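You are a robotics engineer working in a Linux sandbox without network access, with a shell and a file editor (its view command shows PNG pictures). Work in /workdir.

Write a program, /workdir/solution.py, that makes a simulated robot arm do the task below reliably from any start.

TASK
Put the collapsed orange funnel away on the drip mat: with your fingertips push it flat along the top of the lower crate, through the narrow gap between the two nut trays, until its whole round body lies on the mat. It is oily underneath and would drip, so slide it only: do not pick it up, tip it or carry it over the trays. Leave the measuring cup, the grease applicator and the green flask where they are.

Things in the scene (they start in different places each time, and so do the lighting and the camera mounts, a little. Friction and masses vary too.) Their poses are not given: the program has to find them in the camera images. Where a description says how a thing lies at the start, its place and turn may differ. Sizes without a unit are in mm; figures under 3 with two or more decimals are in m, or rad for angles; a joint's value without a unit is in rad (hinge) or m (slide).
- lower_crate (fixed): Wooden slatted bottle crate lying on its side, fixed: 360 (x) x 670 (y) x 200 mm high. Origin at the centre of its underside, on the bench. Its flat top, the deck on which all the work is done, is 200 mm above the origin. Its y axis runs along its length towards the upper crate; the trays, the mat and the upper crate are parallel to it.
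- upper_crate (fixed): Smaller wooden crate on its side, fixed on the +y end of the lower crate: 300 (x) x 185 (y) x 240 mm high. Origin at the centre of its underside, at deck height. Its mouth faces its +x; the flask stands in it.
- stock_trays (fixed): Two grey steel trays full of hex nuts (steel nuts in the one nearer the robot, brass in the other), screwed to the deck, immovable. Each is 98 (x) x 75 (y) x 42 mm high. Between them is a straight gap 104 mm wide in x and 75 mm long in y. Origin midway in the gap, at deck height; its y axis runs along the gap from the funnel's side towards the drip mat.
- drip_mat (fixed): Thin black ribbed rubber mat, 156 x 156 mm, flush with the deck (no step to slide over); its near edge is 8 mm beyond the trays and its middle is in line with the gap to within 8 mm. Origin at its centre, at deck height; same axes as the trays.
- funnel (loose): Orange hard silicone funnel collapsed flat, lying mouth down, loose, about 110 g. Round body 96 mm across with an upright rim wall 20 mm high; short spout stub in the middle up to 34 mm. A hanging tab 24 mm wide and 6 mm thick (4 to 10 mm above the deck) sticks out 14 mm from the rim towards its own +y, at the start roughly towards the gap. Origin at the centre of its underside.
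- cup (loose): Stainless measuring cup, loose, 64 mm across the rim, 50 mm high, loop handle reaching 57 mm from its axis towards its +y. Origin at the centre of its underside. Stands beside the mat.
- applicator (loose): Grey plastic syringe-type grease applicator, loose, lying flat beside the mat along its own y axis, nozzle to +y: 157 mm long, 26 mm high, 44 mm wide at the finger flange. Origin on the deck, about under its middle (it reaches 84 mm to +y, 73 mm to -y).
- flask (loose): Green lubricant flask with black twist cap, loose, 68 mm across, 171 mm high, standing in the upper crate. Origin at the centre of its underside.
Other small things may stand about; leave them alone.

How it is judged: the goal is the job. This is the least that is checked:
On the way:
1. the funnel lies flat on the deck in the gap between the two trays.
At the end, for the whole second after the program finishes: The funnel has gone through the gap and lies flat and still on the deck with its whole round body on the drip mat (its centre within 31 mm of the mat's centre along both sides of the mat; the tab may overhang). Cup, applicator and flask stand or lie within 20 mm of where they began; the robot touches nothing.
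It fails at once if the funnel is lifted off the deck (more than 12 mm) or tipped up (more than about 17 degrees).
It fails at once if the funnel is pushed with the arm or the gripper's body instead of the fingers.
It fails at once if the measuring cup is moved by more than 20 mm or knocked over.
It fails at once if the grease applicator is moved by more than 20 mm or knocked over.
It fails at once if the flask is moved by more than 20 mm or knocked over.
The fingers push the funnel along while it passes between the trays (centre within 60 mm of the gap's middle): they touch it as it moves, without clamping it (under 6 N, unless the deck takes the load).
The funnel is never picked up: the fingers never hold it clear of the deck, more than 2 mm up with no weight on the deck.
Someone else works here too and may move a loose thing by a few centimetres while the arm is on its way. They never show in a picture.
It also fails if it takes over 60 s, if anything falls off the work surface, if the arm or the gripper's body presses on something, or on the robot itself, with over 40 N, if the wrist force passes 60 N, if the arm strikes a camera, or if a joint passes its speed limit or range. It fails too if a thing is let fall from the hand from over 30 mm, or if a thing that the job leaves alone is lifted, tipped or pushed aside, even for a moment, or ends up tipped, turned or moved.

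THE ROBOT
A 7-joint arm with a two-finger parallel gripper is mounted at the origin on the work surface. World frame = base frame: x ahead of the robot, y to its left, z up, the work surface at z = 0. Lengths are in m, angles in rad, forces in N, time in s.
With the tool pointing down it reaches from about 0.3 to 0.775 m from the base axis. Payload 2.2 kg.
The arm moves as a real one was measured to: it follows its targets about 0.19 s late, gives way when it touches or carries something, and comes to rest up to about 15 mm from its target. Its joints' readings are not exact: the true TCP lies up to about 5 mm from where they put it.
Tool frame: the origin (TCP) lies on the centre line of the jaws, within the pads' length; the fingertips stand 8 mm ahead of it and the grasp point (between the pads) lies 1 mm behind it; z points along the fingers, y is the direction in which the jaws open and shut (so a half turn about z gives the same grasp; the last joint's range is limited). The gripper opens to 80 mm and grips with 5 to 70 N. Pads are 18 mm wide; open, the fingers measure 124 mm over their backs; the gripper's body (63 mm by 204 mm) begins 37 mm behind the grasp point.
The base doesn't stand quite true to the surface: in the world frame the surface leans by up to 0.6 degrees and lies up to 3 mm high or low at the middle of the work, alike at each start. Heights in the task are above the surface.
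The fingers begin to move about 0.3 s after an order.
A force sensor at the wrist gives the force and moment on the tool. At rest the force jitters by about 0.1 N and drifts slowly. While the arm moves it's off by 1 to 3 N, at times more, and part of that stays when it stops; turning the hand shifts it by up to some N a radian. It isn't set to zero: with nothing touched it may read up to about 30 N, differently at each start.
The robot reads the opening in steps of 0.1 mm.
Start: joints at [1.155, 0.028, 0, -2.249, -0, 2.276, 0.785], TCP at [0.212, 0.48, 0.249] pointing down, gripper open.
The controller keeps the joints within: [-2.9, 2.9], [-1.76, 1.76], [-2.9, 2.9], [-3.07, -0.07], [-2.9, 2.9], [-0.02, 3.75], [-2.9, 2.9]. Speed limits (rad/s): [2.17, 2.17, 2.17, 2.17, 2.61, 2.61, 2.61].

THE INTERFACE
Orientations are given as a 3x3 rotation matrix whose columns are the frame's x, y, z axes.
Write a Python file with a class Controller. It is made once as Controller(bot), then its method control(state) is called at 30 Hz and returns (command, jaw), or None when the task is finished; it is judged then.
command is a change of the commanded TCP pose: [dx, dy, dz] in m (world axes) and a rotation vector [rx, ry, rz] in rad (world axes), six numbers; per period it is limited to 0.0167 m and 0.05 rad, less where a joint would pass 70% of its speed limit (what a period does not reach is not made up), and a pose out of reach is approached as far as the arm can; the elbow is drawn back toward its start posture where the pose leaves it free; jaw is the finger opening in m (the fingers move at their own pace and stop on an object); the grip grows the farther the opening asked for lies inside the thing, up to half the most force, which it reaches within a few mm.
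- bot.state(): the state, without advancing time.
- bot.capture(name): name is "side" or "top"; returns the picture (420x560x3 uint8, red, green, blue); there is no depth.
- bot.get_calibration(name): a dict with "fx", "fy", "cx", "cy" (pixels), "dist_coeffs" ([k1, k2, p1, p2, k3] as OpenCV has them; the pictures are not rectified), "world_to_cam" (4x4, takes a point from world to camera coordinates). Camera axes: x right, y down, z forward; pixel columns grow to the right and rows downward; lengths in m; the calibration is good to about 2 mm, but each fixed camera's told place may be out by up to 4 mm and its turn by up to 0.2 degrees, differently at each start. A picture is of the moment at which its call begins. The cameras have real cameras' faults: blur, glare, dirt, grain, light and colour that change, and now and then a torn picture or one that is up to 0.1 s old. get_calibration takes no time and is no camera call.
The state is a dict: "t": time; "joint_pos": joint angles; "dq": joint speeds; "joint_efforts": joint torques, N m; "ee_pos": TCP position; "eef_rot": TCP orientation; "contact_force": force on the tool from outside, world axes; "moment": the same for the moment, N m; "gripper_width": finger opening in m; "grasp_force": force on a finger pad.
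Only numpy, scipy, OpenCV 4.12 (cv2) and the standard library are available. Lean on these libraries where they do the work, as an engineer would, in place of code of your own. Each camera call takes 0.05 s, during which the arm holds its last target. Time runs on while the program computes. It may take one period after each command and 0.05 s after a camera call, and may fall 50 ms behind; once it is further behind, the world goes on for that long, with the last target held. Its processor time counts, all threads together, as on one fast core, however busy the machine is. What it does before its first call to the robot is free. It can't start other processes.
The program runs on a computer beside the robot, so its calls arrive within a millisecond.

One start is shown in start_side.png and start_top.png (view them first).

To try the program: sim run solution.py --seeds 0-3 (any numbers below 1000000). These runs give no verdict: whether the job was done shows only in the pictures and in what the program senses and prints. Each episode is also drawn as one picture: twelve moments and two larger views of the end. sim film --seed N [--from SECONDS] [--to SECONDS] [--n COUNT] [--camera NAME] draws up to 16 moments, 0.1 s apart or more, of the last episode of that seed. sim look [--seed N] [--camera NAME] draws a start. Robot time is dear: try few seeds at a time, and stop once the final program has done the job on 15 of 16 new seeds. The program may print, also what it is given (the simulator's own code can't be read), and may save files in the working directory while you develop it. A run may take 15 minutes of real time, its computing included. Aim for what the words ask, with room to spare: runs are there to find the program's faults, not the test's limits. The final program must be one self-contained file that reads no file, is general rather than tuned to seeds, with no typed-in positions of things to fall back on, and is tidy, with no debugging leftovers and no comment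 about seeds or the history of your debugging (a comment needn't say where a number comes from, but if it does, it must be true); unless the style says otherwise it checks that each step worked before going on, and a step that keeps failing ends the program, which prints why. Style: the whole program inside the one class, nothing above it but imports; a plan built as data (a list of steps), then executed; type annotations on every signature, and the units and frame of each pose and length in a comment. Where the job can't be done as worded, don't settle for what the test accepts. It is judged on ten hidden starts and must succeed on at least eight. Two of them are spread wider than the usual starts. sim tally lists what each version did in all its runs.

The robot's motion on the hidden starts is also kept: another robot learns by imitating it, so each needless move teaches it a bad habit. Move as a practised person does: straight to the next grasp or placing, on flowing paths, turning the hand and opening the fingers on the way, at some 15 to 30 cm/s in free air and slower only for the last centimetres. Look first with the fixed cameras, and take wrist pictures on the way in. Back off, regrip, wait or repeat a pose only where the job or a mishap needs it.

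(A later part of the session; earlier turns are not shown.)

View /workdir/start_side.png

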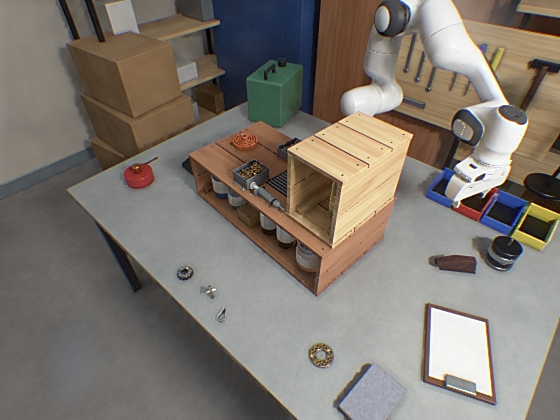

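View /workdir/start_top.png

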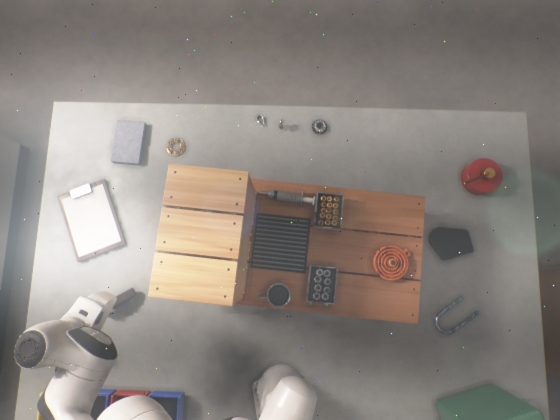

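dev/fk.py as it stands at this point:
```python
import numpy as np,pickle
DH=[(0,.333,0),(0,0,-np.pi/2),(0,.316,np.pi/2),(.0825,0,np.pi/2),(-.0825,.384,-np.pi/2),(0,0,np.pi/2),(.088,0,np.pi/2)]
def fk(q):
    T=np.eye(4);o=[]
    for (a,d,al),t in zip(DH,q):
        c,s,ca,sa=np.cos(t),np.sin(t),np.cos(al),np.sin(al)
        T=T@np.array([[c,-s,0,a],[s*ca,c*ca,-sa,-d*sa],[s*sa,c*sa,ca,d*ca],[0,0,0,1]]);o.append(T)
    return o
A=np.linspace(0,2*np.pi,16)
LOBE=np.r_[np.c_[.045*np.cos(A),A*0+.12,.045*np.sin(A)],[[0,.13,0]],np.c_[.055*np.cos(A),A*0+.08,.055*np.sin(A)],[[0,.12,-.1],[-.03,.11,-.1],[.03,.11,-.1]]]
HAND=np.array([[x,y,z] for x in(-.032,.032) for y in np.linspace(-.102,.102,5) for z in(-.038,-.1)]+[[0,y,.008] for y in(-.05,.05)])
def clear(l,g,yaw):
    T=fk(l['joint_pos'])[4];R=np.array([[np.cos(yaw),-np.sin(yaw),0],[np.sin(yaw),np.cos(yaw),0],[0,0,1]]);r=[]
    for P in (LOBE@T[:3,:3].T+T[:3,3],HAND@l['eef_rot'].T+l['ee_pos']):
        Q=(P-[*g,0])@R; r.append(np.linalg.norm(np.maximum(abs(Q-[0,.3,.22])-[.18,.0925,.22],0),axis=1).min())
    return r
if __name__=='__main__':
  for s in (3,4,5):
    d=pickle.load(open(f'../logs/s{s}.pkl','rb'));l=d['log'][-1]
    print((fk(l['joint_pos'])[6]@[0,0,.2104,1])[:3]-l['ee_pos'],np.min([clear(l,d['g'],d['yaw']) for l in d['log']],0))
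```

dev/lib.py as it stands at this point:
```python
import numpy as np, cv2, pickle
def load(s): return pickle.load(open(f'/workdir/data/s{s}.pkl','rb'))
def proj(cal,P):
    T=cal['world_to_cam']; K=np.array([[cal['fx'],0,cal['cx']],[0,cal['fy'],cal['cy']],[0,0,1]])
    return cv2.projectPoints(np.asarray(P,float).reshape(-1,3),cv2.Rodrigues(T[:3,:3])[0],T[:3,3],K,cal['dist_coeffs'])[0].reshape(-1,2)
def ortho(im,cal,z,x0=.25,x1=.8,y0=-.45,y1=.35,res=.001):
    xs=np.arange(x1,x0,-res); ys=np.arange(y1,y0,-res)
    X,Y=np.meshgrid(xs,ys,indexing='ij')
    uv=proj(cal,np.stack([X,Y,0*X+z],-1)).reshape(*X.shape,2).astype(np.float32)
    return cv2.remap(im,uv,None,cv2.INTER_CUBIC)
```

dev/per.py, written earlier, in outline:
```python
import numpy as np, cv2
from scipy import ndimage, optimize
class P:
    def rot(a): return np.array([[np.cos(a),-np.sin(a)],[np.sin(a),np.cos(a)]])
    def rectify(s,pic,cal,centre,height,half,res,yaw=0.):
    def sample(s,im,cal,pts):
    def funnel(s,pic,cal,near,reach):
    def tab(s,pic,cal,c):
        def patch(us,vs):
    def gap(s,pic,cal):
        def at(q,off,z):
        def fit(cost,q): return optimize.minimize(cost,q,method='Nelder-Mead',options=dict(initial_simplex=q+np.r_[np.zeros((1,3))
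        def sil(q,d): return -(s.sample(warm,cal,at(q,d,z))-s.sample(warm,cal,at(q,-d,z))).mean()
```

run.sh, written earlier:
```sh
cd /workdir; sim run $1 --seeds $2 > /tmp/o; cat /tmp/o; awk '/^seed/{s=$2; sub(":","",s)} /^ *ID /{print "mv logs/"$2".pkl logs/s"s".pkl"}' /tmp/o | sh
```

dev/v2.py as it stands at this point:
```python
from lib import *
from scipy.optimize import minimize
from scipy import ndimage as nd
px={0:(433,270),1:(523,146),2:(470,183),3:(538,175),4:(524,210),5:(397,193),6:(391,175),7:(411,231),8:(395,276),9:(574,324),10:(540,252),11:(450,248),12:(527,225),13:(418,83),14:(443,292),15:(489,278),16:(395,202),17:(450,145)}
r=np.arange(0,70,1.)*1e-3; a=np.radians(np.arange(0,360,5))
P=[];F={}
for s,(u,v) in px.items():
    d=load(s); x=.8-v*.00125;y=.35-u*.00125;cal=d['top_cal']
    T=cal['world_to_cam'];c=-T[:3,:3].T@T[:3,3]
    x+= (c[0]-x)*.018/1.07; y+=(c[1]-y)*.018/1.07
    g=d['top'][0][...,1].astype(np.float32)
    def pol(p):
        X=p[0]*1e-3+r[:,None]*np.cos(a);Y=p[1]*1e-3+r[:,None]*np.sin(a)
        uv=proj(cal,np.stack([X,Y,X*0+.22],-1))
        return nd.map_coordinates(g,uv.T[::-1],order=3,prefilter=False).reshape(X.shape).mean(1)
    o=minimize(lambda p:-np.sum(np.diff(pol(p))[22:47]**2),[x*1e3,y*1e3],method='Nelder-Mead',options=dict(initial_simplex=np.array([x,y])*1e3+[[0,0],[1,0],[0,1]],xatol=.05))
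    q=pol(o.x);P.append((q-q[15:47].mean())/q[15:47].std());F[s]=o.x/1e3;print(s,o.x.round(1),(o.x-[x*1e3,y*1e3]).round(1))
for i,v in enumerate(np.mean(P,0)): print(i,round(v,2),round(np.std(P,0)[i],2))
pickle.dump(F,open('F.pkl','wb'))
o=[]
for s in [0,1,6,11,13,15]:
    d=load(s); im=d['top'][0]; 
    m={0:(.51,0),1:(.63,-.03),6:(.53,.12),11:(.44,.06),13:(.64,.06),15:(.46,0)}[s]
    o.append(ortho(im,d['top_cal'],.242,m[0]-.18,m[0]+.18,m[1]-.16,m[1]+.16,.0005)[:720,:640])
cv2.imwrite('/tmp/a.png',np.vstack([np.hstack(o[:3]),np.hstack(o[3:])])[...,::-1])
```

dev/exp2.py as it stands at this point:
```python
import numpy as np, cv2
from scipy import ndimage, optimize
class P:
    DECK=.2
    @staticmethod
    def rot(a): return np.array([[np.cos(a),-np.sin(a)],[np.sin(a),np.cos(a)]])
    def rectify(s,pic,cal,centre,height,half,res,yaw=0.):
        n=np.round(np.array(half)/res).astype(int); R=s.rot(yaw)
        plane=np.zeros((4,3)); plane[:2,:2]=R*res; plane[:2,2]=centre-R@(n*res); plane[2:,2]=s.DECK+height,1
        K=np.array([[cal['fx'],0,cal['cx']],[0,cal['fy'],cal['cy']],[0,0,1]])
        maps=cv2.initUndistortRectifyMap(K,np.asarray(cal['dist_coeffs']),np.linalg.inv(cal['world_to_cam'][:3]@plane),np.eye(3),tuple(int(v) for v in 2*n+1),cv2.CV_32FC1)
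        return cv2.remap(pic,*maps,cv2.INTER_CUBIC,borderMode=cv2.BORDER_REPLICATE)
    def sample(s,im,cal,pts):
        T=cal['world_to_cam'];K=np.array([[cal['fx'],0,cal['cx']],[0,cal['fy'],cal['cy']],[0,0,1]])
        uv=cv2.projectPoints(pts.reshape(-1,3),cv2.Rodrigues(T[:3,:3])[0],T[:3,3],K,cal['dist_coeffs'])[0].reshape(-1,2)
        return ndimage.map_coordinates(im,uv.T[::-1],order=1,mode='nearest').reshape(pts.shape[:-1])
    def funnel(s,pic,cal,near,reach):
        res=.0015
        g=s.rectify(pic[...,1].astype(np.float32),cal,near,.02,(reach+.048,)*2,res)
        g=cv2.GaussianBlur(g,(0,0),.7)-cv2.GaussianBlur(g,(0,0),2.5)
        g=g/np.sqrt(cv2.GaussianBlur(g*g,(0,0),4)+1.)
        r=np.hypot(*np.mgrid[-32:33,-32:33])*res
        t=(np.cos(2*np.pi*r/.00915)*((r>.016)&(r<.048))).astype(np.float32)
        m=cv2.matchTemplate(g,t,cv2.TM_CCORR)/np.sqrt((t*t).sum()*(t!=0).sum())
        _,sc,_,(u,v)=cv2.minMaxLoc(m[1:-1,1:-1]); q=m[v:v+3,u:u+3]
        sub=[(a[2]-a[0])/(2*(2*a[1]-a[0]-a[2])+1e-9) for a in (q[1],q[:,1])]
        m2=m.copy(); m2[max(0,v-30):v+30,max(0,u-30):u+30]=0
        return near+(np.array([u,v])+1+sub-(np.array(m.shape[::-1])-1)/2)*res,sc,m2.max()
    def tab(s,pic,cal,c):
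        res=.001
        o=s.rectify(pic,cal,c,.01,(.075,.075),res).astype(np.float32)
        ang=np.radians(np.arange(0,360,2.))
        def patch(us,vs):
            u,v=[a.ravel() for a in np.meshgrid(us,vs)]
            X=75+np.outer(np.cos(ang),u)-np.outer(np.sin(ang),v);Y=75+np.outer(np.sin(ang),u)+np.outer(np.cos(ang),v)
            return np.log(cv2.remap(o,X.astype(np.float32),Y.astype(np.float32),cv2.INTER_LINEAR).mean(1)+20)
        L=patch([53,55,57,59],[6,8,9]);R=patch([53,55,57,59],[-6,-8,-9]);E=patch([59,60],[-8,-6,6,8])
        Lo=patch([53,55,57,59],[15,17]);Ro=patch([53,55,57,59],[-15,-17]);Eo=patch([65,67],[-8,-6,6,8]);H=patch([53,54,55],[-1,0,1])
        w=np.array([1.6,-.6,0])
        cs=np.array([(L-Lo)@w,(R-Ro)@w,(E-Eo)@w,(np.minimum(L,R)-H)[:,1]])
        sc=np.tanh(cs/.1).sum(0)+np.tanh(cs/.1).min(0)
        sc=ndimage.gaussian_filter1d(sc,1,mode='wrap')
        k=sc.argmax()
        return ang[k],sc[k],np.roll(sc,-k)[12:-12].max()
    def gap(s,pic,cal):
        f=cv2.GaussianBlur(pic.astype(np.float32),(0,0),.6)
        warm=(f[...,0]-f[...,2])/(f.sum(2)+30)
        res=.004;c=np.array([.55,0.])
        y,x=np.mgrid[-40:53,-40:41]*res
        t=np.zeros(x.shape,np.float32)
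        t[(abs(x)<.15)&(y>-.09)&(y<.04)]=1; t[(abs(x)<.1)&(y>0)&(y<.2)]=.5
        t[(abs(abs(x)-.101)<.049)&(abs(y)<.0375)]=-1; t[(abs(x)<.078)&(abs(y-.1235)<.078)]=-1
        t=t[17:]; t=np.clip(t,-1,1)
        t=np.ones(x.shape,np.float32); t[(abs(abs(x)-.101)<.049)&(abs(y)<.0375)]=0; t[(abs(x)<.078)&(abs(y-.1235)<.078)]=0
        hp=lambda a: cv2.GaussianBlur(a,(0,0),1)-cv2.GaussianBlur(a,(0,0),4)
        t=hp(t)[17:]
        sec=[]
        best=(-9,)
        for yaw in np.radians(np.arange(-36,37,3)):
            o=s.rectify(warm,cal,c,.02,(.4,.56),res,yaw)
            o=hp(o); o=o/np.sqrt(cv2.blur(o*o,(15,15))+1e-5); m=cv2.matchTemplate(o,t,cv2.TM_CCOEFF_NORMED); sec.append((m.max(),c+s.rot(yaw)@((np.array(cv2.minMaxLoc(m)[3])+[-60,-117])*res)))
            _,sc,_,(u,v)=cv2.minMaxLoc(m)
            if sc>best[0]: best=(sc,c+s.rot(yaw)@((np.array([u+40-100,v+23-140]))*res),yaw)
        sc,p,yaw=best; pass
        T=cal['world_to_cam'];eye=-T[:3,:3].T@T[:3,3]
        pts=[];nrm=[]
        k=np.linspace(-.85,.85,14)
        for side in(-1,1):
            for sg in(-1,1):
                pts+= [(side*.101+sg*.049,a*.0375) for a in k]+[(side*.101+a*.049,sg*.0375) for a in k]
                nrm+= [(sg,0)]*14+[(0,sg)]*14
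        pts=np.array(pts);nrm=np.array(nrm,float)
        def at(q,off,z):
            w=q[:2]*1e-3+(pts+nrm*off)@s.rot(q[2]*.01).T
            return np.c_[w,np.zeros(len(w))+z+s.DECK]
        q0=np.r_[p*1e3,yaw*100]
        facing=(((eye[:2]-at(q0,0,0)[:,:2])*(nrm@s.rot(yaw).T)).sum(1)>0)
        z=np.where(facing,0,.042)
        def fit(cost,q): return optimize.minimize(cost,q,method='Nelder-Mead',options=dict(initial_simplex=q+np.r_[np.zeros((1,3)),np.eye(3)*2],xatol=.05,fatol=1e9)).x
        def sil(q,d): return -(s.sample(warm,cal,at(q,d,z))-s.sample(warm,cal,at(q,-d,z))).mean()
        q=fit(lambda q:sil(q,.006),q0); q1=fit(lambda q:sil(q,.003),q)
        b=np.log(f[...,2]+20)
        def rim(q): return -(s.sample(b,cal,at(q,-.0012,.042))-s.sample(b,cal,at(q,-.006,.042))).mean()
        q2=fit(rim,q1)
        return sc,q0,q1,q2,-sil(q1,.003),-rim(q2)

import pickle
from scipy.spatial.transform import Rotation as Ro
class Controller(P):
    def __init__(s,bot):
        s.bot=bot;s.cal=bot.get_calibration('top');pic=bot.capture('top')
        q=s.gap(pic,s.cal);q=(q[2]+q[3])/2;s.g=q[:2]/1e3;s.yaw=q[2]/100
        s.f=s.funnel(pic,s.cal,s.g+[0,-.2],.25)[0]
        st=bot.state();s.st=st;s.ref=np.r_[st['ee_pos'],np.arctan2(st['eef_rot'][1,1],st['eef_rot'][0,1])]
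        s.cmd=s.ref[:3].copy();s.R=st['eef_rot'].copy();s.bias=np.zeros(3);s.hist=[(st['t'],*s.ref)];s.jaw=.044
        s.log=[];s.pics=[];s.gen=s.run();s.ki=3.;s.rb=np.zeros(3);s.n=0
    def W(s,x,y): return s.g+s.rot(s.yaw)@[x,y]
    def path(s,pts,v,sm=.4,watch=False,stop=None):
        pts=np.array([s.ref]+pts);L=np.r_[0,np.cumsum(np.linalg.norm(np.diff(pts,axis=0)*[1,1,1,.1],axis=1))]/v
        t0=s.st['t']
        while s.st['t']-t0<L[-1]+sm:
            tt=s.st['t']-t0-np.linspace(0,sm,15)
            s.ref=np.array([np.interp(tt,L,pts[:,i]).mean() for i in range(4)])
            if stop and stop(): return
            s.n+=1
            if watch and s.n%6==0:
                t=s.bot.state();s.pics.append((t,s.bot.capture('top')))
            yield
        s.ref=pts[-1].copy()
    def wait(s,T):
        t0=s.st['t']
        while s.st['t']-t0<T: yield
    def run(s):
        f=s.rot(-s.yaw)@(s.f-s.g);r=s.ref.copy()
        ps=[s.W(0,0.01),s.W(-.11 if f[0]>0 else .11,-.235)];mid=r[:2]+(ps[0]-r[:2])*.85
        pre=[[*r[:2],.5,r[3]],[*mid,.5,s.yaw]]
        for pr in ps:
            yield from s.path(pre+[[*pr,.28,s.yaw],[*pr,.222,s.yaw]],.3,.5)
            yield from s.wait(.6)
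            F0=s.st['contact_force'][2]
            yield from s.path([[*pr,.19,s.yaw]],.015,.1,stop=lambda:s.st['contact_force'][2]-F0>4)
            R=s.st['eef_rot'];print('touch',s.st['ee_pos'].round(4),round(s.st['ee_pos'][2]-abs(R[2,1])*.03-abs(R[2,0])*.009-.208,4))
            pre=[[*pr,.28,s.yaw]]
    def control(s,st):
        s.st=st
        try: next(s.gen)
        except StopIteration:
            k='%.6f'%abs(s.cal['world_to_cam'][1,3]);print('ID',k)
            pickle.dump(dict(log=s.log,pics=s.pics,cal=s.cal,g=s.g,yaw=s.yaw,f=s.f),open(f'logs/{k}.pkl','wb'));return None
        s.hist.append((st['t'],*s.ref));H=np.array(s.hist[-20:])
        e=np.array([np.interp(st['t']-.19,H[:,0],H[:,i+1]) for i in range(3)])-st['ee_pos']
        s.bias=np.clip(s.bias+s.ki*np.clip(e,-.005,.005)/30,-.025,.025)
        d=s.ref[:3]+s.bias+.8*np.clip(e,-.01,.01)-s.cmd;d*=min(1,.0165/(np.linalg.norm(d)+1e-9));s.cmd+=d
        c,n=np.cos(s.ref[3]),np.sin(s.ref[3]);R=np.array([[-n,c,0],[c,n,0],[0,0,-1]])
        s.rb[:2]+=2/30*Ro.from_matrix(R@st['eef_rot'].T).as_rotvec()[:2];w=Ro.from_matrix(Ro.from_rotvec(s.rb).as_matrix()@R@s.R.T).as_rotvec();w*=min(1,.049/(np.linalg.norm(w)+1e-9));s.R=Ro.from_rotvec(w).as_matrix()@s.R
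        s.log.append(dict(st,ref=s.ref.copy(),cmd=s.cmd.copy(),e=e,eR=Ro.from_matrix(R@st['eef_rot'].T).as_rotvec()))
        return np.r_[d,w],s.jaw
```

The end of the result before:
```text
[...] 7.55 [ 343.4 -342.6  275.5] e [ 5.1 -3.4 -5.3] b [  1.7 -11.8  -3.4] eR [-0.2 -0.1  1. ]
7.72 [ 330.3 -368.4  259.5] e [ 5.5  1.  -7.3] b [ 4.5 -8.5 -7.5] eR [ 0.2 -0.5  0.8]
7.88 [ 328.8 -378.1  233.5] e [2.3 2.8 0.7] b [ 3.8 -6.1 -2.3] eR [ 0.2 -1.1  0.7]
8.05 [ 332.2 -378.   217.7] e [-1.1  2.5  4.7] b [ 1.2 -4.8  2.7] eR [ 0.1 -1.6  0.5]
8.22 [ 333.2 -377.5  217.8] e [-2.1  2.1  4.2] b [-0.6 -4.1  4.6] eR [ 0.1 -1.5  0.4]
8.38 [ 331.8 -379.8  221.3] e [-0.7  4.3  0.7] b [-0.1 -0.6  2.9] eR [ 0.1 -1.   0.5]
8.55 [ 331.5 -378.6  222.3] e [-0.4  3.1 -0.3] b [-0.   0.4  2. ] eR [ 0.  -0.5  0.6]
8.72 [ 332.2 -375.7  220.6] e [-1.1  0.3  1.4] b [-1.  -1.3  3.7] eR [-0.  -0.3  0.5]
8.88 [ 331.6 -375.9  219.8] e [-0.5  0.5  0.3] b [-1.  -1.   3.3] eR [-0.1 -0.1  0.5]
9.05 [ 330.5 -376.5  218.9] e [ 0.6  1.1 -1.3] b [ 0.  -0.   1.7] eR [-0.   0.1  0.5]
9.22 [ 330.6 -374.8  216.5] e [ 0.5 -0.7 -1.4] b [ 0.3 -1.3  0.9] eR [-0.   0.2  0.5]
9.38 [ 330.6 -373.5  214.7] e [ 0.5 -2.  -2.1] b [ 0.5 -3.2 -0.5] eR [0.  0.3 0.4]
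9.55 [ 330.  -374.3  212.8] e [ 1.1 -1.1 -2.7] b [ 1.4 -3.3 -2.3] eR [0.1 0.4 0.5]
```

```bash
cd /workdir/dev; python3 - <<'E'
import pickle,numpy as np
from fk import *
np.set_printoptions(precision=1,suppress=True,linewidth=200)
d=pickle.load(open('../logs/s9.pkl','rb'));L=d['log'];F0=L[0]['contact_force']
for l in L:
    if np.linalg.norm(l['contact_force']-F0)>6: print('%.2f'%l['t'],l['ee_pos']*1e3,'e',l['e']*1e3,l['contact_force']-F0,l['ref'][:3]*1e3)
for s in range(9,15):
    d=pickle.load(open(f'../logs/s{s}.pkl','rb'));print(s,np.min([clear(l,d['g'],d['yaw']) for l in d['log']],0)*1e3)
E
cat > v4.py <<'E'
from lib import *
from per import P
np.set_printoptions(precision=2,suppress=True,linewidth=200)
p=P();G=pickle.load(open('G.pkl','rb'))
for s in range(18):
    d=load(s);f=G[s][1]
    print(s,[ (lambda r:((r[0]-f)*1e3,round(r[1],2),round(r[2],2)))(p.funnel(im,d['side_cal'],f,.1)) for im in d['side']])
E
python3 v4.py
```

```text
4.35 [ 446.2 -141.5  219.3] e [-0.4  4.7  6.7] [-7.9  2.  13.9] [ 445.8 -136.8  222. ]
4.38 [ 446.7 -141.5  219.6] e [-0.9  4.7  4.6] [-17.1   0.8  10.9] [ 445.8 -136.8  222. ]
5.98 [ 444.9 -136.9  210.2] e [ 1.   0.1 -1.1] [-7.2  2.  13.7] [ 445.8 -136.8  206.2]
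6.02 [ 444.9 -136.9  210.3] e [ 1.   0.1 -1.7] [-3.9  1.6  7. ] [ 445.8 -136.8  206.9]
6.08 [ 444.8 -136.9  210.3] e [ 1.   0.1 -2.7] [-3.2  1.   5.5] [ 445.8 -136.8  210.1]
6.12 [ 444.8 -136.9  210.3] e [ 1.   0.1 -3.2] [-3.2  1.   5.1] [ 445.8 -136.8  212.6]
6.45 [ 445.  -137.2  211.8] e [ 1.2 -0.2 18.1] [-4.3  1.4 -4.4] [ 453.6 -150.7  256. ]
6.48 [ 445.  -137.5  213.6] e [ 1.8 -1.  20.9] [-4.2  1.7 -5.3] [ 455.9 -154.8  260.6]
6.52 [ 445.  -138.1  216.2] e [ 2.7 -2.  22.9] [-4.6  3.1 -6. ] [ 458.5 -159.5  265.2]
6.68 [ 456.8 -151.1  246.6] e [-0.1 -5.2 15.4] [-5.7  4.1 -3.8] [ 476.2 -191.3  278.9]
6.72 [ 457.3 -155.   251.9] e [ 2.1 -6.1 14.5] [-5.  4. -3.] [ 480.7 -199.3  279.8]
9 [38.4 48.1]
10 [52.6 48.4]
11 [89.7  4.7]
12 [54.3 49.4]
13 [66.  50.7]
14 [58.8 21.5]
0 [(array([-8.11, -3.97]), 0.37, np.float64(0.11)), (array([-8.13, -3.93]), 0.37, np.float64(0.11)), (array([-8.12, -3.94]), 0.37, np.float64(0.11))]
1 [(array([  0.06, -10.42]), 0.42, np.float64(0.11)), (array([  0.06, -10.43]), 0.42, np.float64(0.1)), (array([  0.09, -10.46]), 0.42, np.float64(0.12))]
2 [(array([1.36, 3.52]), 0.45, np.float64(0.13)), (array([1.36, 3.54]), 0.44, np.float64(0.12)), (array([1.38, 3.51]), 0.44, np.float64(0.11))]
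3 [(array([-7.25, -2.8 ]), 0.33, np.float64(0.13)), (array([-7.26, -2.84]), 0.34, np.float64(0.11)), (array([-7.26, -2.8 ]), 0.34, np.float64(0.12))]
4 [(array([ 2.83, -2.37]), 0.33, np.float64(0.15)), (array([ 2.85, -2.5 ]), 0.34, np.float64(0.13)), (array([ 2.98, -2.49]), 0.35, np.float64(0.13))]
5 [(array([-0.11, -3.06]), 0.55, np.float64(0.14)), (array([-0.09, -3.08]), 0.54, np.float64(0.13)), (array([-0.07, -3.04]), 0.55, np.float64(0.13))]
6 [(array([-1.68,  1.45]), 0.55, np.float64(0.13)), (array([-1.68,  1.44]), 0.54, np.float64(0.13)), (array([-1.68,  1.42]), 0.55, np.float64(0.14))]
7 [(array([-1.24, -2.88]), 0.43, np.float64(0.11)), (array([-1.24, -2.88]), 0.43, np.float64(0.12)), (array([-1.24, -2.89]), 0.43, np.float64(0.12))]
8 [(array([-7.46, -7.08]), 0.4, np.float64(0.14)), (array([-7.45, -7.09]), 0.4, np.float64(0.14)), (array([-7.44, -7.11]), 0.4, np.float64(0.11))]
9 [(array([-1.73,  0.06]), 0.33, np.float64(0.11)), (array([-1.64,  0.02]), 0.33, np.float64(0.12)), (array([-1.64,  0.02]), 0.33, np.float64(0.1))]
10 [(array([-3.81, -0.39]), 0.32, np.float64(0.12)), (array([-3.8 , -0.44]), 0.33, np.float64(0.1)), (array([-3.77, -0.49]), 0.33, np.float64(0.1))]
11 [(array([ 1.89, -6.49]), 0.4, np.float64(0.13)), (array([ 1.86, -6.47]), 0.4, np.float64(0.11)), (array([ 1.86, -6.47]), 0.4, np.float64(0.12))]
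12 [(array([-2.47, -9.03]), 0.35, np.float64(0.1)), (array([-2.4 , -9.12]), 0.35, np.float64(0.11)), (array([-2.4 , -9.09]), 0.35, np.float64(0.11))]
13 [(array([-8.85, -6.18]), 0.59, np.float64(0.12)), (array([-8.87, -6.17]), 0.59, np.float64(0.12)), (array([-8.85, -6.16]), 0.59, np.float64(0.11))]
14 [(array([ 0.02, -7.11]), 0.39, np.float64(0.13)), (array([ 0.02, -7.1 ]), 0.4, np.float64(0.11)), (array([-0.02, -7.1 ]), 0.39, np.float64(0.11))]
15 [(array([-6.65, -2.26]), 0.37, np.float64(0.13)), (array([-5.91, -2.25]), 0.37, np.float64(0.1)), (array([-5.9 , -2.25]), 0.36, np.float64(0.1))]
16 [(array([ 1.93, -5.16]), 0.51, np.float64(0.12)), (array([ 1.95, -5.14]), 0.51, np.float64(0.12)), (array([ 1.92, -5.1 ]), 0.51, np.float64(0.11))]
17 [(array([ -0.29, -11.71]), 0.47, np.float64(0.14)), (array([ -0.35, -11.57]), 0.47, np.float64(0.15)), (array([ -0.23, -11.58]), 0.47, np.float64(0.16))]
```

```bash
cd /workdir; cat > solution.py <<'E'
from typing import Any, Callable, Iterator, Optional

import cv2
import numpy as np
from scipy import ndimage, optimize
from scipy.spatial.transform import Rotation


class Controller:
    """Slides the funnel between the nut trays onto the drip mat with two fingertips.

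    The half-open fingers cradle the back of the rim, so the funnel follows the hand. They
    ride above the hanging tab, which is thus free to swing back if it catches on a tray.

    Lengths are in m, angles in rad, times in s and forces in N.
    World frame: the robot's base frame.
    Gap frame: origin midway between the trays, on the deck; y towards the mat, z up.
    A hand pose is [x, y, height, heading, lean] in the gap frame: the TCP's x and y, the
    fingertips' height above the deck, the pushing direction (anticlockwise from +y) and
    the hand's backward lean. A waypoint is a hand pose plus the speed (m/s) on the way to it.
    """

    # Scene (m)
    DECK_Z = 0.2012                 # world z of the deck at world y = 0, measured by touch
    DECK_SLOPE = -0.0068            # its rise per m of world y, measured by touch
    TRAY_X = 0.101                  # gap frame: the trays' centres lie at +-TRAY_X
    TRAY_HALF = (0.049, 0.0375)     # gap frame: half a tray's size in x and y
    TRAY_HEIGHT = 0.042             # above the deck
    MAT_Y = 0.1235                  # gap frame: the mat's centre
    MAT_HALF = 0.078                # half the mat's side
    CRATE_Y = 0.300                 # gap frame: the upper crate's centre
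    CRATE_HALF = (0.180, 0.095)     # gap frame: half the area the upper crate may cover
    RADIUS = 0.048                  # the funnel's round body
    RIM_HEIGHT = 0.020              # above the deck
    RING_PITCH = 0.00915            # radial spacing of the funnel's folds

    # Hand (m; heights are the fingertips' above the deck)
    TIP = 0.008                     # fingertips ahead of the TCP
    OPENING = 0.042                 # cradles the rim and still fits between the trays
    SEAT = 0.052                    # from the TCP to the centre of the cradled funnel
    STANDOFF = 0.030                # free run between coming down and meeting the rim
    PUSH_HEIGHT = 0.014             # above the tab, below the top of the rim
    HOVER_HEIGHT = 0.050            # above the spout and the trays
    FLY_HEIGHT = 0.285              # above the upper crate
    HAND_ROOM = 0.125               # kept between the TCP and the upper crate, in plan
    WRIST = 0.210                   # from the TCP back to the wrist
    REACH = 0.770                   # world: farthest from the base axis with the hand upright
    END_LEAN = 0.18                 # rad; keeps the forearm off the upper crate at the mat

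    # Motion
    FLY_SPEED, LOWER_SPEED, PUSH_SPEED, GAP_SPEED = 0.28, 0.10, 0.09, 0.06  # m/s
    TURN_SPEED = 1.0                # rad/s
    BLEND = 0.5                     # s over which the path's corners are rounded
    LAG = 0.19                      # s by which the arm follows its target
    LOOK_PERIOD = 0.25              # s between pictures on the move

    # Checks
    MIN_TRAY_MATCH, MIN_RING_MATCH = 0.38, 0.22
    FORCE_LIMIT = 9.0               # N; the funnel slides under about 1 N
    MAT_TOLERANCE = 0.020           # m, gap frame: funnel's centre from (0, MAT_Y)
    MAX_MISHAPS = 3
    TIME_LIMIT = 55.0               # s

    def __init__(self, bot: Any) -> None:
        self.bot = bot
        self.calibration = {name: bot.get_calibration(name) for name in ("top", "side")}
        self.state = bot.state()
        self.gap_xy = np.zeros(2)       # m, world: the gap frame's origin
        self.gap_yaw = 0.0              # rad, world: the gap frame's turn
        self.funnel = np.zeros(2)       # m, gap frame: where the funnel lay when last planned for
        self.side_shift = np.zeros(2)   # m, gap frame: top camera's reading less the side one's
        self.arm_shift = np.zeros(2)    # m, gap frame: the arm's reading less the top camera's
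        self.shift_used = np.zeros(2)   # m, gap frame: arm_shift, eased in
        self.doubt: Optional[np.ndarray] = None  # m, gap frame: a sighting not yet confirmed
        self.last_look = 0.0
        self.times = np.zeros(1)        # s: when the unrounded path passes each of self.poses
        self.poses = np.zeros((1, 5))   # hand poses, gap frame
        self.sent_pos = self.state["ee_pos"].copy()     # m, world: commanded TCP position
        self.sent_rot = Rotation.from_matrix(self.state["eef_rot"])  # world: commanded turn
        self.pos_trim = np.zeros(3)     # m, world: integrated position error
        self.rot_trim = np.zeros(3)     # rad, world: integrated orientation error
        self.force_rest = self.state["contact_force"].copy()  # N, world: reading with no contact
        self.last_tick = self.state["t"]
        self.job = self.run()

    def control(self, state: dict) -> Optional[tuple[np.ndarray, float]]:
        self.state = state
        if not next(self.job, False):
            return None
        return self.servo(), self.OPENING

    # ---------------------------------------------------------------- the job

    def run(self) -> Iterator[bool]:
        """Looks, plans and executes, planning afresh after a mishap; yields once a period."""
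        if not self.survey():
            print("Stopped: cannot find the trays and the funnel in the pictures.")
            return
        self.halt()
        mishaps = 0
        while True:
            problem = yield from self.execute(self.make_plan())
            if problem is None:
                print("Done: the funnel lies on the drip mat.")
                return
            if problem == "the funnel was moved" and self.hand()[2] > self.HOVER_HEIGHT:
                continue
            mishaps += 1
            self.halt()
            yield from self.execute([self.back_off_step()])
            if mishaps > self.MAX_MISHAPS or self.state["t"] > self.TIME_LIMIT - 10.0:
                print(f"Stopped: {problem}, and no tries are left.")
                return
            if not self.relocate():
                print(f"Stopped: {problem}, and it is not in sight where it can be pushed.")
                return
            print(f"Trying again: {problem}.")

    def make_plan(self) -> list[dict]:
        """The steps from the path's present point to the end of the job."""
        push = self.push_waypoints()
        x, y, _, heading, lean, _ = push[0]
        behind = np.array([x, y]) - self.STANDOFF * self.ahead(heading)  # m, gap frame
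        hover = [*behind, self.HOVER_HEIGHT, heading, lean, self.FLY_SPEED]
        down = [*behind, self.PUSH_HEIGHT, heading, lean, self.LOWER_SPEED]
        before_gap = push[:, 1] + self.SEAT * np.cos(push[:, 3]) < -0.05
        before_gap[0] = True
        away = [0.0, push[-1, 1] - 0.08, 0.09, 0.0, self.END_LEAN, 0.18]
        return [
            self.step("fly over the upper crate", self.flight_waypoints(hover)),
            self.step("come behind the funnel", [hover], self.watch_resting),
            self.step("lower the fingers", [down], self.watch_resting),
            self.step("meet the rim", push[:1], check=self.check_height),
            self.step("steer to the gap", push[before_gap][1:], self.watch_cradled),
            self.step("push through onto the mat", push[~before_gap], check=self.check_height),
            self.step("withdraw", [away], check=self.check_on_mat),
        ]

    @staticmethod
    def step(name: str, waypoints: Any, watch: Optional[Callable[[], Optional[str]]] = None,
             check: Optional[Callable[[], Optional[str]]] = None) -> dict:
        """`watch` runs during the step and `check` at its end; each names a problem or None."""
        return {"name": name, "waypoints": np.reshape(waypoints, (-1, 6)),
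                "watch": watch, "check": check}

    def back_off_step(self) -> dict:
        """Clear of the funnel, backwards and up."""
        x, y, height, heading, lean = self.hand()
        back = np.array([x, y]) - 0.03 * self.ahead(heading)  # m, gap frame
        top = max(height, self.HOVER_HEIGHT) + 0.02
        return self.step("back off", [[*back, top, heading, lean, 0.15]])

    def flight_waypoints(self, goal: list[float]) -> np.ndarray:
        """Where the straight way to the waypoint `goal` must be high to clear the upper crate."""
        line = np.linspace(self.corner_pose(np.array([self.state["t"]]))[0], goal[:5], 60)
        outside = np.maximum(np.abs(line[:, :2] - [0.0, self.CRATE_Y]) - self.CRATE_HALF, 0.0)
        over = line[np.linalg.norm(outside, axis=1) < self.HAND_ROOM]
        if len(over) == 0:
            return np.zeros((0, 6))
        over[:, 2] = self.FLY_HEIGHT
        return np.column_stack([over[[0, -1]], [self.FLY_SPEED] * 2])

    def push_waypoints(self) -> np.ndarray:
        """The hand's waypoints while the funnel curves onto the gap's axis and runs to the mat."""
        start = self.funnel
        bend = max(-0.095, start[1] + 0.02 - 0.4 * abs(start[0]))   # m, gap frame y
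        end = self.MAT_Y - 0.005                                    # m, gap frame y
        u = np.linspace(0.0, 1.0, 40)[:, None]
        curve = ((1 - u) ** 2 * start + 2 * u * (1 - u) * [0.0, min(bend, end - 0.004)]
                 + u ** 2 * [0.0, min(bend + 0.05, end - 0.002)])
        curve = np.vstack([curve, [0.0, end]])
        run = np.r_[0.0, np.cumsum(np.linalg.norm(np.diff(curve, axis=0), axis=1))]
        even = np.linspace(0.0, run[-1], int(run[-1] / 0.005) + 2)
        centre = np.column_stack([np.interp(even, run, axis) for axis in curve.T])

        # The hand turns a little ahead of the curve, which keeps both fingers on the rim.
        dx, dy = np.gradient(centre, axis=0).T
        heading = ndimage.uniform_filter1d(np.arctan2(-dx, dy), 13, mode="nearest", origin=-3)
        ahead = self.ahead(heading).T
        tcp = centre - self.SEAT * ahead

        # The hand leans back near the upper crate, and forward where the arm is at full stretch.
        world = self.to_world(tcp - self.STANDOFF * ahead)
        radius = np.linalg.norm(world, axis=1)
        inward = -np.sum(ahead @ self.turn(self.gap_yaw).T * world, axis=1) / radius
        stretch = np.clip((radius - self.REACH) / (self.WRIST * np.maximum(inward, 0.3)), 0.0, 0.25)
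        lean = np.interp(centre[:, 1], [0.01, 0.10], [0.0, self.END_LEAN]) - stretch

        speed = np.where(np.abs(centre[:, 1] + 0.04) < 0.06, self.GAP_SPEED, self.PUSH_SPEED)
        speed[0] = self.GAP_SPEED
        return np.column_stack([tcp, np.full(len(tcp), self.PUSH_HEIGHT), heading, lean, speed])

    def execute(self, plan: list[dict]) -> Iterator[bool]:
        """Runs the steps as one flowing motion; returns the first problem met, or None."""
        ends = self.schedule(plan) + self.BLEND / 2 + self.LAG
        ends[-1] += self.BLEND / 2
        for step, end in zip(plan, ends):
            while self.state["t"] < end:
                problem = self.watch_arm(step["name"])
                if problem is None and step["watch"] and len(step["waypoints"]):
                    problem = step["watch"]()
                if problem:
                    return problem
                yield True
            problem = step["check"]() if step["check"] else None
            if problem:
                return problem
        return None

    # ---------------------------------------------------------------- checks

    def watch_arm(self, doing: str) -> Optional[str]:
        """The hand must meet no real resistance and keep to its path."""
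        if doing == "back off":
            return None
        if np.linalg.norm(self.state["contact_force"] - self.force_rest) > self.FORCE_LIMIT:
            return f"the hand met resistance in step '{doing}'"
        if np.linalg.norm(self.hand()[:3] - self.path_pose(self.state["t"] - self.LAG)[:3]) > 0.05:
            return f"the arm could not follow in step '{doing}'"
        return None

    def watch_resting(self) -> Optional[str]:
        """Until it is touched, the funnel must stay put; two like sightings elsewhere move it."""
        seen = self.glance(self.funnel, 0.08)
        if seen is None:
            return None
        earlier, self.doubt = self.doubt, None
        if np.linalg.norm(seen - self.funnel) < 0.005:
            return None
        if earlier is not None and np.linalg.norm(seen - earlier) < 0.004:
            self.funnel = seen
            return "the funnel was moved"
        self.doubt = seen
        return None

    def watch_cradled(self) -> Optional[str]:
        """The funnel must follow the fingers; its seat shows how arm and camera disagree."""
        hand = self.hand()
        ahead = self.ahead(hand[3])
        seat = hand[:2] + self.shift_used - self.arm_shift + self.SEAT * ahead  # m, gap frame
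        seen = self.glance(seat, 0.06)
        if seen is None:
            return None
        earlier, self.doubt = self.doubt, None
        across = np.array([ahead[1], -ahead[0]])
        miss = seat - seen
        if abs(miss @ across) > 0.018 or miss @ ahead > 0.025:
            self.doubt = seen
            return None if earlier is None else "the funnel slipped from the fingers"
        if np.linalg.norm(seen - self.funnel) > 0.025:
            self.arm_shift = np.clip(self.arm_shift + 0.5 * (miss @ across) * across, -0.012, 0.012)
        return None

    def check_height(self) -> Optional[str]:
        """The fingertips must be level with the rim wall."""
        if 0.003 < self.hand()[2] < self.RIM_HEIGHT:
            return None
        return "the fingertips were not level with the rim"

    def check_on_mat(self) -> Optional[str]:
        goal = np.array([0.0, self.MAT_Y])  # m, gap frame
        for camera in ("top", "top", "side"):
            seen = self.find_funnel(camera, goal, 0.05)
            if seen is not None and np.all(np.abs(seen - goal) < self.MAT_TOLERANCE):
                return None
        return "the funnel is not seen on the mat"

    # ---------------------------------------------------------------- motion

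    def schedule(self, plan: list[dict]) -> np.ndarray:
        """Continues the path from its present point; returns the time (s) each step ends."""
        now = self.state["t"]
        past = self.times < now
        poses = [*self.poses[past], self.corner_pose(np.array([now]))[0]]
        times = [*self.times[past], now]
        ends = []
        for step in plan:
            for waypoint in step["waypoints"]:
                change = waypoint[:5] - poses[-1]
                times.append(times[-1] + max(np.linalg.norm(change[:3]) / waypoint[5],
                                             np.abs(change[3:]).max() / self.TURN_SPEED, 1e-3))
                poses.append(waypoint[:5])
            ends.append(times[-1])
        self.times, self.poses = np.array(times), np.array(poses)
        return np.array(ends)

    def halt(self) -> None:
        """Drops the path and holds the hand where it is."""
        self.state = self.bot.state()
        self.times, self.poses = np.array([self.state["t"]]), self.hand()[None]
        self.pos_trim[:2] = 0.0

    def corner_pose(self, times: np.ndarray) -> np.ndarray:
        """Hand poses (gap frame) on the unrounded path at `times` (s)."""
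        return np.column_stack([np.interp(times, self.times, axis) for axis in self.poses.T])

    def path_pose(self, time: float) -> np.ndarray:
        """The hand pose (gap frame) on the rounded path at `time` (s)."""
        return self.corner_pose(time - np.linspace(0.0, self.BLEND, 31)).mean(axis=0)

    def hand(self) -> np.ndarray:
        """The measured hand pose, gap frame."""
        position, axes = self.state["ee_pos"], self.state["eef_rot"]
        heading = np.arctan2(axes[1, 1], axes[0, 1])  # rad, world
        lean = np.arcsin(self.ahead(heading) @ axes[:2, 2])
        xy = self.to_gap(position[:2]) - self.shift_used
        height = position[2] - self.TIP - self.deck_z(position[1])
        return np.array([*xy, height, heading - self.gap_yaw, lean])

    def tcp_pose(self, pose: np.ndarray) -> tuple[np.ndarray, Rotation]:
        """The TCP's position (m) and orientation in the world frame for a hand pose."""
        xy = self.to_world(pose[:2] + self.shift_used)
        facing_y = Rotation.from_matrix([[0, 1, 0], [1, 0, 0], [0, 0, -1]])
        rotation = Rotation.from_euler("xz", [pose[4], pose[3] + self.gap_yaw]) * facing_y
        return np.array([*xy, self.deck_z(xy[1]) + pose[2] + self.TIP]), rotation

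    def servo(self) -> np.ndarray:
        """The period's command (m and rad, world): the path, trimmed for the arm's friction."""
        now = self.state["t"]
        dt, self.last_tick = min(now - self.last_tick, 0.1), now
        self.shift_used += (self.arm_shift - self.shift_used) * min(dt / 0.15, 1.0)
        self.force_rest += (self.state["contact_force"] - self.force_rest) * dt / 2.0

        due_pos, due_rot = self.tcp_pose(self.path_pose(now - self.LAG))
        pos_error = due_pos - self.state["ee_pos"]
        rot_error = (due_rot * Rotation.from_matrix(self.state["eef_rot"]).inv()).as_rotvec()
        self.pos_trim = np.clip(self.pos_trim + 2.5 * dt * np.clip(pos_error, -0.004, 0.004),
                                -0.02, 0.02)
        self.rot_trim = np.clip(self.rot_trim + 1.5 * dt * np.clip(rot_error, -0.02, 0.02),
                                -0.06, 0.06)

        position, rotation = self.tcp_pose(self.path_pose(now))
        position += self.pos_trim + 0.6 * np.clip(pos_error, -0.01, 0.01)
        rotation = Rotation.from_rotvec(self.rot_trim) * rotation
        move = self.limit(position - self.sent_pos, 0.0165)
        spin = self.limit((rotation * self.sent_rot.inv()).as_rotvec(), 0.049)
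        self.sent_pos += move
        self.sent_rot = Rotation.from_rotvec(spin) * self.sent_rot
        return np.r_[move, spin]

    # ---------------------------------------------------------------- seeing

    def survey(self) -> bool:
        """Finds the gap frame and the funnel, and ties the side camera to the top one."""
        for _ in range(5):
            pictures = [self.bot.capture("top") for _ in range(3)]
            picture = np.median(pictures, axis=0).astype(np.uint8)
            if not self.find_gap(picture):
                continue
            top = self.match_rings(picture, "top", np.array([0.0, -0.17]), 0.19)
            if top is None:
                continue
            side = [self.find_funnel("side", top, 0.025) for _ in range(2)]
            if side[0] is None or side[1] is None or np.linalg.norm(side[0] - side[1]) > 0.002:
                continue
            self.funnel, self.side_shift = top, top - np.mean(side, axis=0)
            return True
        return False

    def relocate(self) -> bool:
        """Finds the funnel again after a mishap; it must still lie short of its goal."""
        for camera in ("side", "top") * 3:
            seen = self.find_funnel(camera, np.array([0.0, -0.06]), 0.22)
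            if seen is not None:
                self.funnel, self.doubt = seen, None
                return seen[1] < self.MAT_Y - 0.01
        return False

    def glance(self, near: np.ndarray, span: float) -> Optional[np.ndarray]:
        """find_funnel with the side camera, which the arm does not hide, if a picture is due."""
        if self.doubt is None and self.state["t"] < self.last_look + self.LOOK_PERIOD:
            return None
        self.last_look = self.state["t"]
        seen = self.find_funnel("side", near, span)
        if seen is None:
            self.doubt = None
        self.state = self.bot.state()
        return seen

    def find_funnel(self, camera: str, near: np.ndarray, span: float) -> Optional[np.ndarray]:
        """match_rings on a new picture, the result as the top camera would give it."""
        seen = self.match_rings(self.bot.capture(camera), camera, near, span)
        return seen + self.side_shift if seen is not None and camera == "side" else seen

    def match_rings(self, picture: np.ndarray, camera: str, near: np.ndarray,
                    span: float) -> Optional[np.ndarray]:
        """The centre (m, gap frame) of the funnel's concentric folds within `span` of `near`."""
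        cell = 0.0015  # m
        view = self.rectify(picture, camera, self.to_world(near), self.gap_yaw, self.RIM_HEIGHT,
                            (span + self.RADIUS,) * 2, cell).astype(np.float32)
        detail = self.band_pass(view[..., 1], 0.7, 2.5)
        detail /= np.sqrt(cv2.GaussianBlur(detail ** 2, (0, 0), 4) + 1.0)
        detail *= cv2.GaussianBlur(self.warmth(view), (0, 0), 1.5) > 0.06  # not arm, tray or mat
        half = round(self.RADIUS / cell)
        radius = np.hypot(*np.mgrid[-half:half + 1, -half:half + 1]) * cell
        folds = (radius > 0.016) & (radius < self.RADIUS)
        rings = (np.cos(2 * np.pi * radius / self.RING_PITCH) * folds).astype(np.float32)
        match = cv2.matchTemplate(detail, rings, cv2.TM_CCORR)
        _, best, _, (col, row) = cv2.minMaxLoc(match[1:-1, 1:-1])
        self.ring_score = best / np.sqrt(np.sum(rings ** 2) * folds.sum())
        if self.ring_score < self.MIN_RING_MATCH:
            return None
        peak = match[row:row + 3, col:col + 3]
        fine = [np.clip((c - a) / (4 * b - 2 * a - 2 * c + 1e-9), -1.0, 1.0)
                for a, b, c in (peak[1], peak[:, 1])]
        return near + (np.array([col, row]) + 1 + fine - (len(match) - 1) / 2) * cell

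    def find_gap(self, picture: np.ndarray) -> bool:
        """Sets the gap frame from the grey trays and the black mat on the warm wood."""
        smooth = cv2.GaussianBlur(picture.astype(np.float32), (0, 0), 0.6)
        warmth = self.warmth(smooth)
        cell = 0.004  # m
        y, x = np.mgrid[-24:53, -40:41] * cell  # m, gap frame
        trays = (abs(abs(x) - self.TRAY_X) < self.TRAY_HALF[0]) & (abs(y) < self.TRAY_HALF[1])
        mat = (abs(x) < self.MAT_HALF) & (abs(y - self.MAT_Y) < self.MAT_HALF)
        pattern = self.band_pass((~(trays | mat)).astype(np.float32), 1, 4)
        middle, half = np.array([0.55, 0.0]), np.array([0.40, 0.56])  # m, world: the area searched
        found = []
        for yaw in np.radians(np.arange(-36, 37, 3)):
            view = self.rectify(warmth, "top", middle, yaw, self.TRAY_HEIGHT / 2, half, cell)
            view = self.band_pass(view, 1, 4)
            view /= np.sqrt(cv2.blur(view ** 2, (15, 15)) + 1e-5)
            _, score, _, at = cv2.minMaxLoc(cv2.matchTemplate(view, pattern, cv2.TM_CCOEFF_NORMED))
            origin = np.array(at) * cell - half - [x[0, 0], y[0, 0]]
            found.append((score, *(middle + self.turn(yaw) @ origin), yaw))
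        score, *rough = max(found)
        if score < self.MIN_TRAY_MATCH:
            return False
        fit = self.fit_trays(warmth, np.log(smooth[..., 2] + 20.0), np.array(rough))
        self.gap_xy, self.gap_yaw = fit[:2], fit[2]
        return True

    def fit_trays(self, warmth: np.ndarray, blue: np.ndarray, rough: np.ndarray) -> np.ndarray:
        """Refines the gap frame [x, y, yaw] (m, rad, world) on the trays' outlines and rims."""
        normals = np.repeat([[1.0, 0.0], [-1.0, 0.0], [0.0, 1.0], [0.0, -1.0]], 14, axis=0)
        along = np.tile(np.linspace(-0.85, 0.85, 14), 4)[:, None] * normals[:, ::-1]
        wall = (normals + along) * self.TRAY_HALF
        edges = np.vstack([wall - [self.TRAY_X, 0.0], wall + [self.TRAY_X, 0.0]])  # m, gap frame
        normals = np.vstack([normals, normals])
        calibration = self.calibration["top"]
        to_camera = np.asarray(calibration["world_to_cam"])
        eye = self.turn(-rough[2]) @ (np.linalg.inv(to_camera)[:2, 3] - rough[:2])  # m, gap frame
        outline_height = np.where(np.sum((eye - edges) * normals, axis=1) > 0, 0, self.TRAY_HEIGHT)

        def level(image: np.ndarray, frame: np.ndarray, out: float, height: Any) -> float:
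            """The image's mean `out` (m) outside the walls, `height` (m) above the deck."""
            xy = frame[:2] + (edges + out * normals) @ self.turn(frame[2]).T
            points = np.column_stack([xy, self.deck_z(xy[:, 1]) + height])
            pixels, _ = cv2.projectPoints(points, cv2.Rodrigues(to_camera[:3, :3])[0],
                                          to_camera[:3, 3], *self.lens(calibration))
            return ndimage.map_coordinates(image, pixels[:, 0].T[::-1], order=1).mean()

        def best(image: np.ndarray, start: np.ndarray, high: float, low: float,
                 height: Any) -> np.ndarray:
            """The frame in which the image is highest at offset `high` and lowest at `low` (m)."""
            simplex = start + np.vstack([np.zeros(3), np.diag([0.002, 0.002, 0.02])])
            return optimize.minimize(
                lambda frame: level(image, frame, low, height) - level(image, frame, high, height),
                start, method="Nelder-Mead",
                options={"initial_simplex": simplex, "xatol": 3e-4, "fatol": np.inf}).x

        outline = best(warmth, rough, 0.006, -0.006, outline_height)
        outline = best(warmth, outline, 0.003, -0.003, outline_height)
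        rim = best(blue, outline, -0.0012, -0.006, self.TRAY_HEIGHT)
        return (outline + rim) / 2

    def rectify(self, image: np.ndarray, camera: str, centre: np.ndarray, yaw: float,
                height: float, half: Any, cell: float) -> np.ndarray:
        """A plan view of the plane `height` (m) above the deck, `cell` (m) to a pixel.

        It reaches `half` (m) each way from `centre` (m, world); columns and rows run along
        the world's x and y axes turned by `yaw` (rad).
        """
        count = np.round(np.array(half) / cell).astype(int)
        plane = np.zeros((4, 3))  # (column, row, 1) to a homogeneous world point
        plane[:2, :2] = self.turn(yaw) * cell
        plane[:2, 2] = centre - plane[:2, :2] @ count
        plane[2] = self.DECK_SLOPE * plane[1] + [0.0, 0.0, self.DECK_Z + height]
        plane[3, 2] = 1.0
        calibration = self.calibration[camera]
        to_plan = np.linalg.inv(np.asarray(calibration["world_to_cam"])[:3] @ plane)
        maps = cv2.initUndistortRectifyMap(*self.lens(calibration), to_plan, np.eye(3),
                                           (2 * count + 1).tolist(), cv2.CV_32FC1)
        return cv2.remap(image, *maps, cv2.INTER_CUBIC, borderMode=cv2.BORDER_REPLICATE)

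    # ---------------------------------------------------------------- helpers

    def deck_z(self, y: Any) -> Any:
        """The deck's world z (m) at world y (m)."""
        return self.DECK_Z + self.DECK_SLOPE * y

    def to_world(self, xy: np.ndarray) -> np.ndarray:
        """Points (m) from the gap frame to the world frame, in plan."""
        return self.gap_xy + xy @ self.turn(self.gap_yaw).T

    def to_gap(self, xy: np.ndarray) -> np.ndarray:
        """Points (m) from the world frame to the gap frame, in plan."""
        return (xy - self.gap_xy) @ self.turn(self.gap_yaw)

    @staticmethod
    def turn(angle: float) -> np.ndarray:
        return np.array([[np.cos(angle), -np.sin(angle)], [np.sin(angle), np.cos(angle)]])

    @staticmethod
    def ahead(heading: Any) -> np.ndarray:
        """The unit vector `heading` (rad) anticlockwise from +y."""
        return np.array([-np.sin(heading), np.cos(heading)])

    @staticmethod
    def limit(vector: np.ndarray, length: float) -> np.ndarray:
        return vector * min(1.0, length / (np.linalg.norm(vector) + 1e-12))

    @staticmethod
    def lens(calibration: dict) -> tuple[np.ndarray, np.ndarray]:
        """OpenCV's camera matrix and distortion coefficients."""
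        matrix = np.array([[calibration["fx"], 0.0, calibration["cx"]],
                           [0.0, calibration["fy"], calibration["cy"]], [0.0, 0.0, 1.0]])
        return matrix, np.asarray(calibration["dist_coeffs"], dtype=float)

    @staticmethod
    def warmth(image: np.ndarray) -> np.ndarray:
        """High on wood and on the funnel, near zero on grey, black and white things."""
        return (image[..., 0] - image[..., 2]) / (image.sum(axis=2) + 30.0)

    @staticmethod
    def band_pass(image: np.ndarray, fine: float, coarse: float) -> np.ndarray:
        return cv2.GaussianBlur(image, (0, 0), fine) - cv2.GaussianBlur(image, (0, 0), coarse)
E
cat > dev/wrap.txt <<'E'

import pickle
_B=Controller
class Controller(_B):
    def __init__(s,bot):
        s.log=[];s.looks=[];s.doing='';super().__init__(bot)
    def match_rings(s,pic,cam,near,span):
        r=super().match_rings(pic,cam,near,span)
        s.looks.append(dict(t=s.state['t'],cam=cam,pic=pic,near=near,span=span,r=r,hand=s.hand(),used=s.shift_used.copy(),doing=s.doing));return r
    def watch_arm(s,d):
        s.doing=d;return super().watch_arm(d)
    def control(s,st):
        r=super().control(st)
        s.log.append(dict(st,hand=s.hand(),due=s.path_pose(s.state['t']-s.LAG),t2=s.state['t'],doing=s.doing,F=st['contact_force']-s.force_rest,shift=s.arm_shift.copy(),cmd=r and r[0]))
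        if r is None:
            k='%.6f'%abs(s.calibration['top']['world_to_cam'][1,3]);print('ID',k)
            pickle.dump(dict(log=s.log,looks=s.looks,cal=s.calibration,g=s.gap_xy,yaw=s.gap_yaw,ss=s.side_shift),open(f'logs/{k}.pkl','wb'))
        return r
E
cat > dev/go.sh <<'E'
cd /workdir; cat solution.py dev/wrap.txt $2 > dev/logged.py; sh dev/run.sh dev/logged.py $1 | grep -v -e drawn -e ' ID ' -e printed | sed 's/peaks.*limit)//'
E
cat > dev/off.py <<'E'
import sys;sys.path.insert(0,'/workdir')
from lib import *
from per import P
from solution import Controller
import time
np.set_printoptions(precision=1,suppress=True,linewidth=200)
class Bot:
    def __init__(s,d): s.d=d;s.k=0
    def state(s): return s.d['state']
    def get_calibration(s,n): return s.d[n+'_cal']
    def capture(s,n): s.k+=1;return s.d[n][s.k%3]
for s in range(int(sys.argv[1]),int(sys.argv[2])+1):
    d=load(s);c=Controller(Bot(d));t=time.process_time();ok=c.survey();t=time.process_time()-t;c.halt();pl=c.make_plan();e=c.schedule(pl);w=c.push_waypoints()
    a=P().tab(np.median(d['top'],0).astype(np.uint8),d['top_cal'],c.to_world(c.funnel))[0]
    tab=np.degrees(a-c.gap_yaw)-90
    print(s,ok,'%.2f'%t,c.gap_xy*1e3,'%.0f'%np.degrees(c.gap_yaw),'f',c.funnel*1e3,'ss',c.side_shift*1e3,'h0 %.0f lean %.0f entrytab %.0f'%(np.degrees(w[0,3]),np.degrees(w[0,4]),(tab-np.degrees(w[0,3])+180)%360-180),'r %.3f'%np.linalg.norm(c.to_world(pl[1]['waypoints'][0,:2])),e[-1].round(1))
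    if s==16: print(np.c_[w[:,:3]*1e3,np.degrees(w[:,3:5])][:32:2])
E
cd dev; python3 off.py 0 17
```

```text
0 True 0.22 [489.9 -61. ] -8 f [ -13.8 -129.9] ss [5.  2.6] h0 -16 lean 0 entrytab -48 r 0.499 8.5
1 True 0.21 [637.6 -94.5] 8 f [ -50.4 -197.9] ss [-2.4  7.5] h0 -25 lean 0 entrytab -171 r 0.700 9.8
2 True 0.22 [486.4 -50.6] -7 f [ 102.9 -171.1] ss [-3.4 -6. ] h0 52 lean 0 entrytab -65 r 0.690 10.1
3 True 0.20 [ 545.2 -113.1] 1 f [  27.3 -203.9] ss [4.1 0. ] h0 13 lean 0 entrytab 91 r 0.718 9.9
4 True 0.19 [ 549.6 -104.4] -7 f [   7.2 -195.8] ss [-6.5 -0.8] h0 4 lean 0 entrytab -106 r 0.650 9.5
5 True 0.21 [492.6  68.5] -4 f [  73.6 -208.2] ss [-2.   1.6] h0 32 lean 0 entrytab -129 r 0.630 9.9
6 True 0.21 [542.5  60. ] -2 f [  40.9 -195.2] ss [-0.2 -2.9] h0 21 lean 0 entrytab -95 r 0.641 9.4
7 True 0.22 [467.  -29.5] -5 f [  51.5 -128.1] ss [-1.5  0.6] h0 50 lean 0 entrytab 112 r 0.608 9.2
8 True 0.22 [484.8   1.1] 5 f [ -43.4 -138.6] ss [5.2 4.4] h0 -39 lean 0 entrytab 136 r 0.458 9.0
9 True 0.21 [ 446.4 -146.3] 5 f [ -69.7 -209.4] ss [-2.5 -3.2] h0 -30 lean 0 entrytab 132 r 0.564 10.1
10 True 0.22 [ 466.1 -153.5] -6 f [  34.5 -162.1] ss [ 0.8 -3. ] h0 25 lean 0 entrytab -128 r 0.645 9.4
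11 True 0.21 [422.2   3.8] -8 f [  94.2 -201.3] ss [-4.6  3.8] h0 41 lean 0 entrytab -109 r 0.600 10.2
12 True 0.22 [ 582.8 -105.6] -6 f [ -47.3 -204.2] ss [-1.4  5.6] h0 -23 lean 0 entrytab 98 r 0.608 9.6
13 True 0.20 [628.9   4.2] -4 f [  74.2 -170.2] ss [6.4 4.5] h0 43 lean -3 entrytab -49 r 0.779 9.5
14 True 0.21 [516.8  14.7] 6 f [-105.6 -204.7] ss [-2.7  4.7] h0 -43 lean 0 entrytab 137 r 0.469 10.1
15 True 0.22 [454.7 -59.3] -8 f [  23.4 -196.8] ss [3.2 0.3] h0 12 lean 0 entrytab -161 r 0.570 9.7
16 True 0.22 [630.3 -16.8] -3 f [ -79.8 -128. ] ss [-4.1  2.9] h0 -64 lean 0 entrytab 100 r 0.501 8.2
[[-126.4 -151.2   14.   -63.5    0. ]
 [-116.4 -149.    14.   -61.4    0. ]
 [-106.3 -146.9   14.   -58.6    0. ]
 [ -95.8 -145.    14.   -55.2    0. ]
 [ -85.1 -143.    14.   -51.     0. ]
 [ -73.9 -141.    14.   -46.     0. ]
 [ -62.2 -138.6   14.   -40.1    0. ]
 [ -49.9 -135.7   14.   -33.2    0. ]
 [ -37.4 -131.7   14.   -25.7    0. ]
 [ -25.7 -126.1   14.   -18.6    0. ]
 [ -15.8 -118.9   14.   -12.4    0. ]
 [  -8.1 -110.3   14.    -7.2    0. ]
 [  -3.2 -100.9   14.    -3.4    0. ]
 [  -0.9  -91.1   14.    -1.     0. ]
 [  -0.1  -81.3   14.    -0.1    0. ]
 [   0.   -71.4   14.     0.     0. ]]
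17 True 0.23 [588.8 -61.9] -2 f [  32.  -146.1] ss [-2.8  9.3] h0 28 lean 0 entrytab 10 r 0.709 9.1
```

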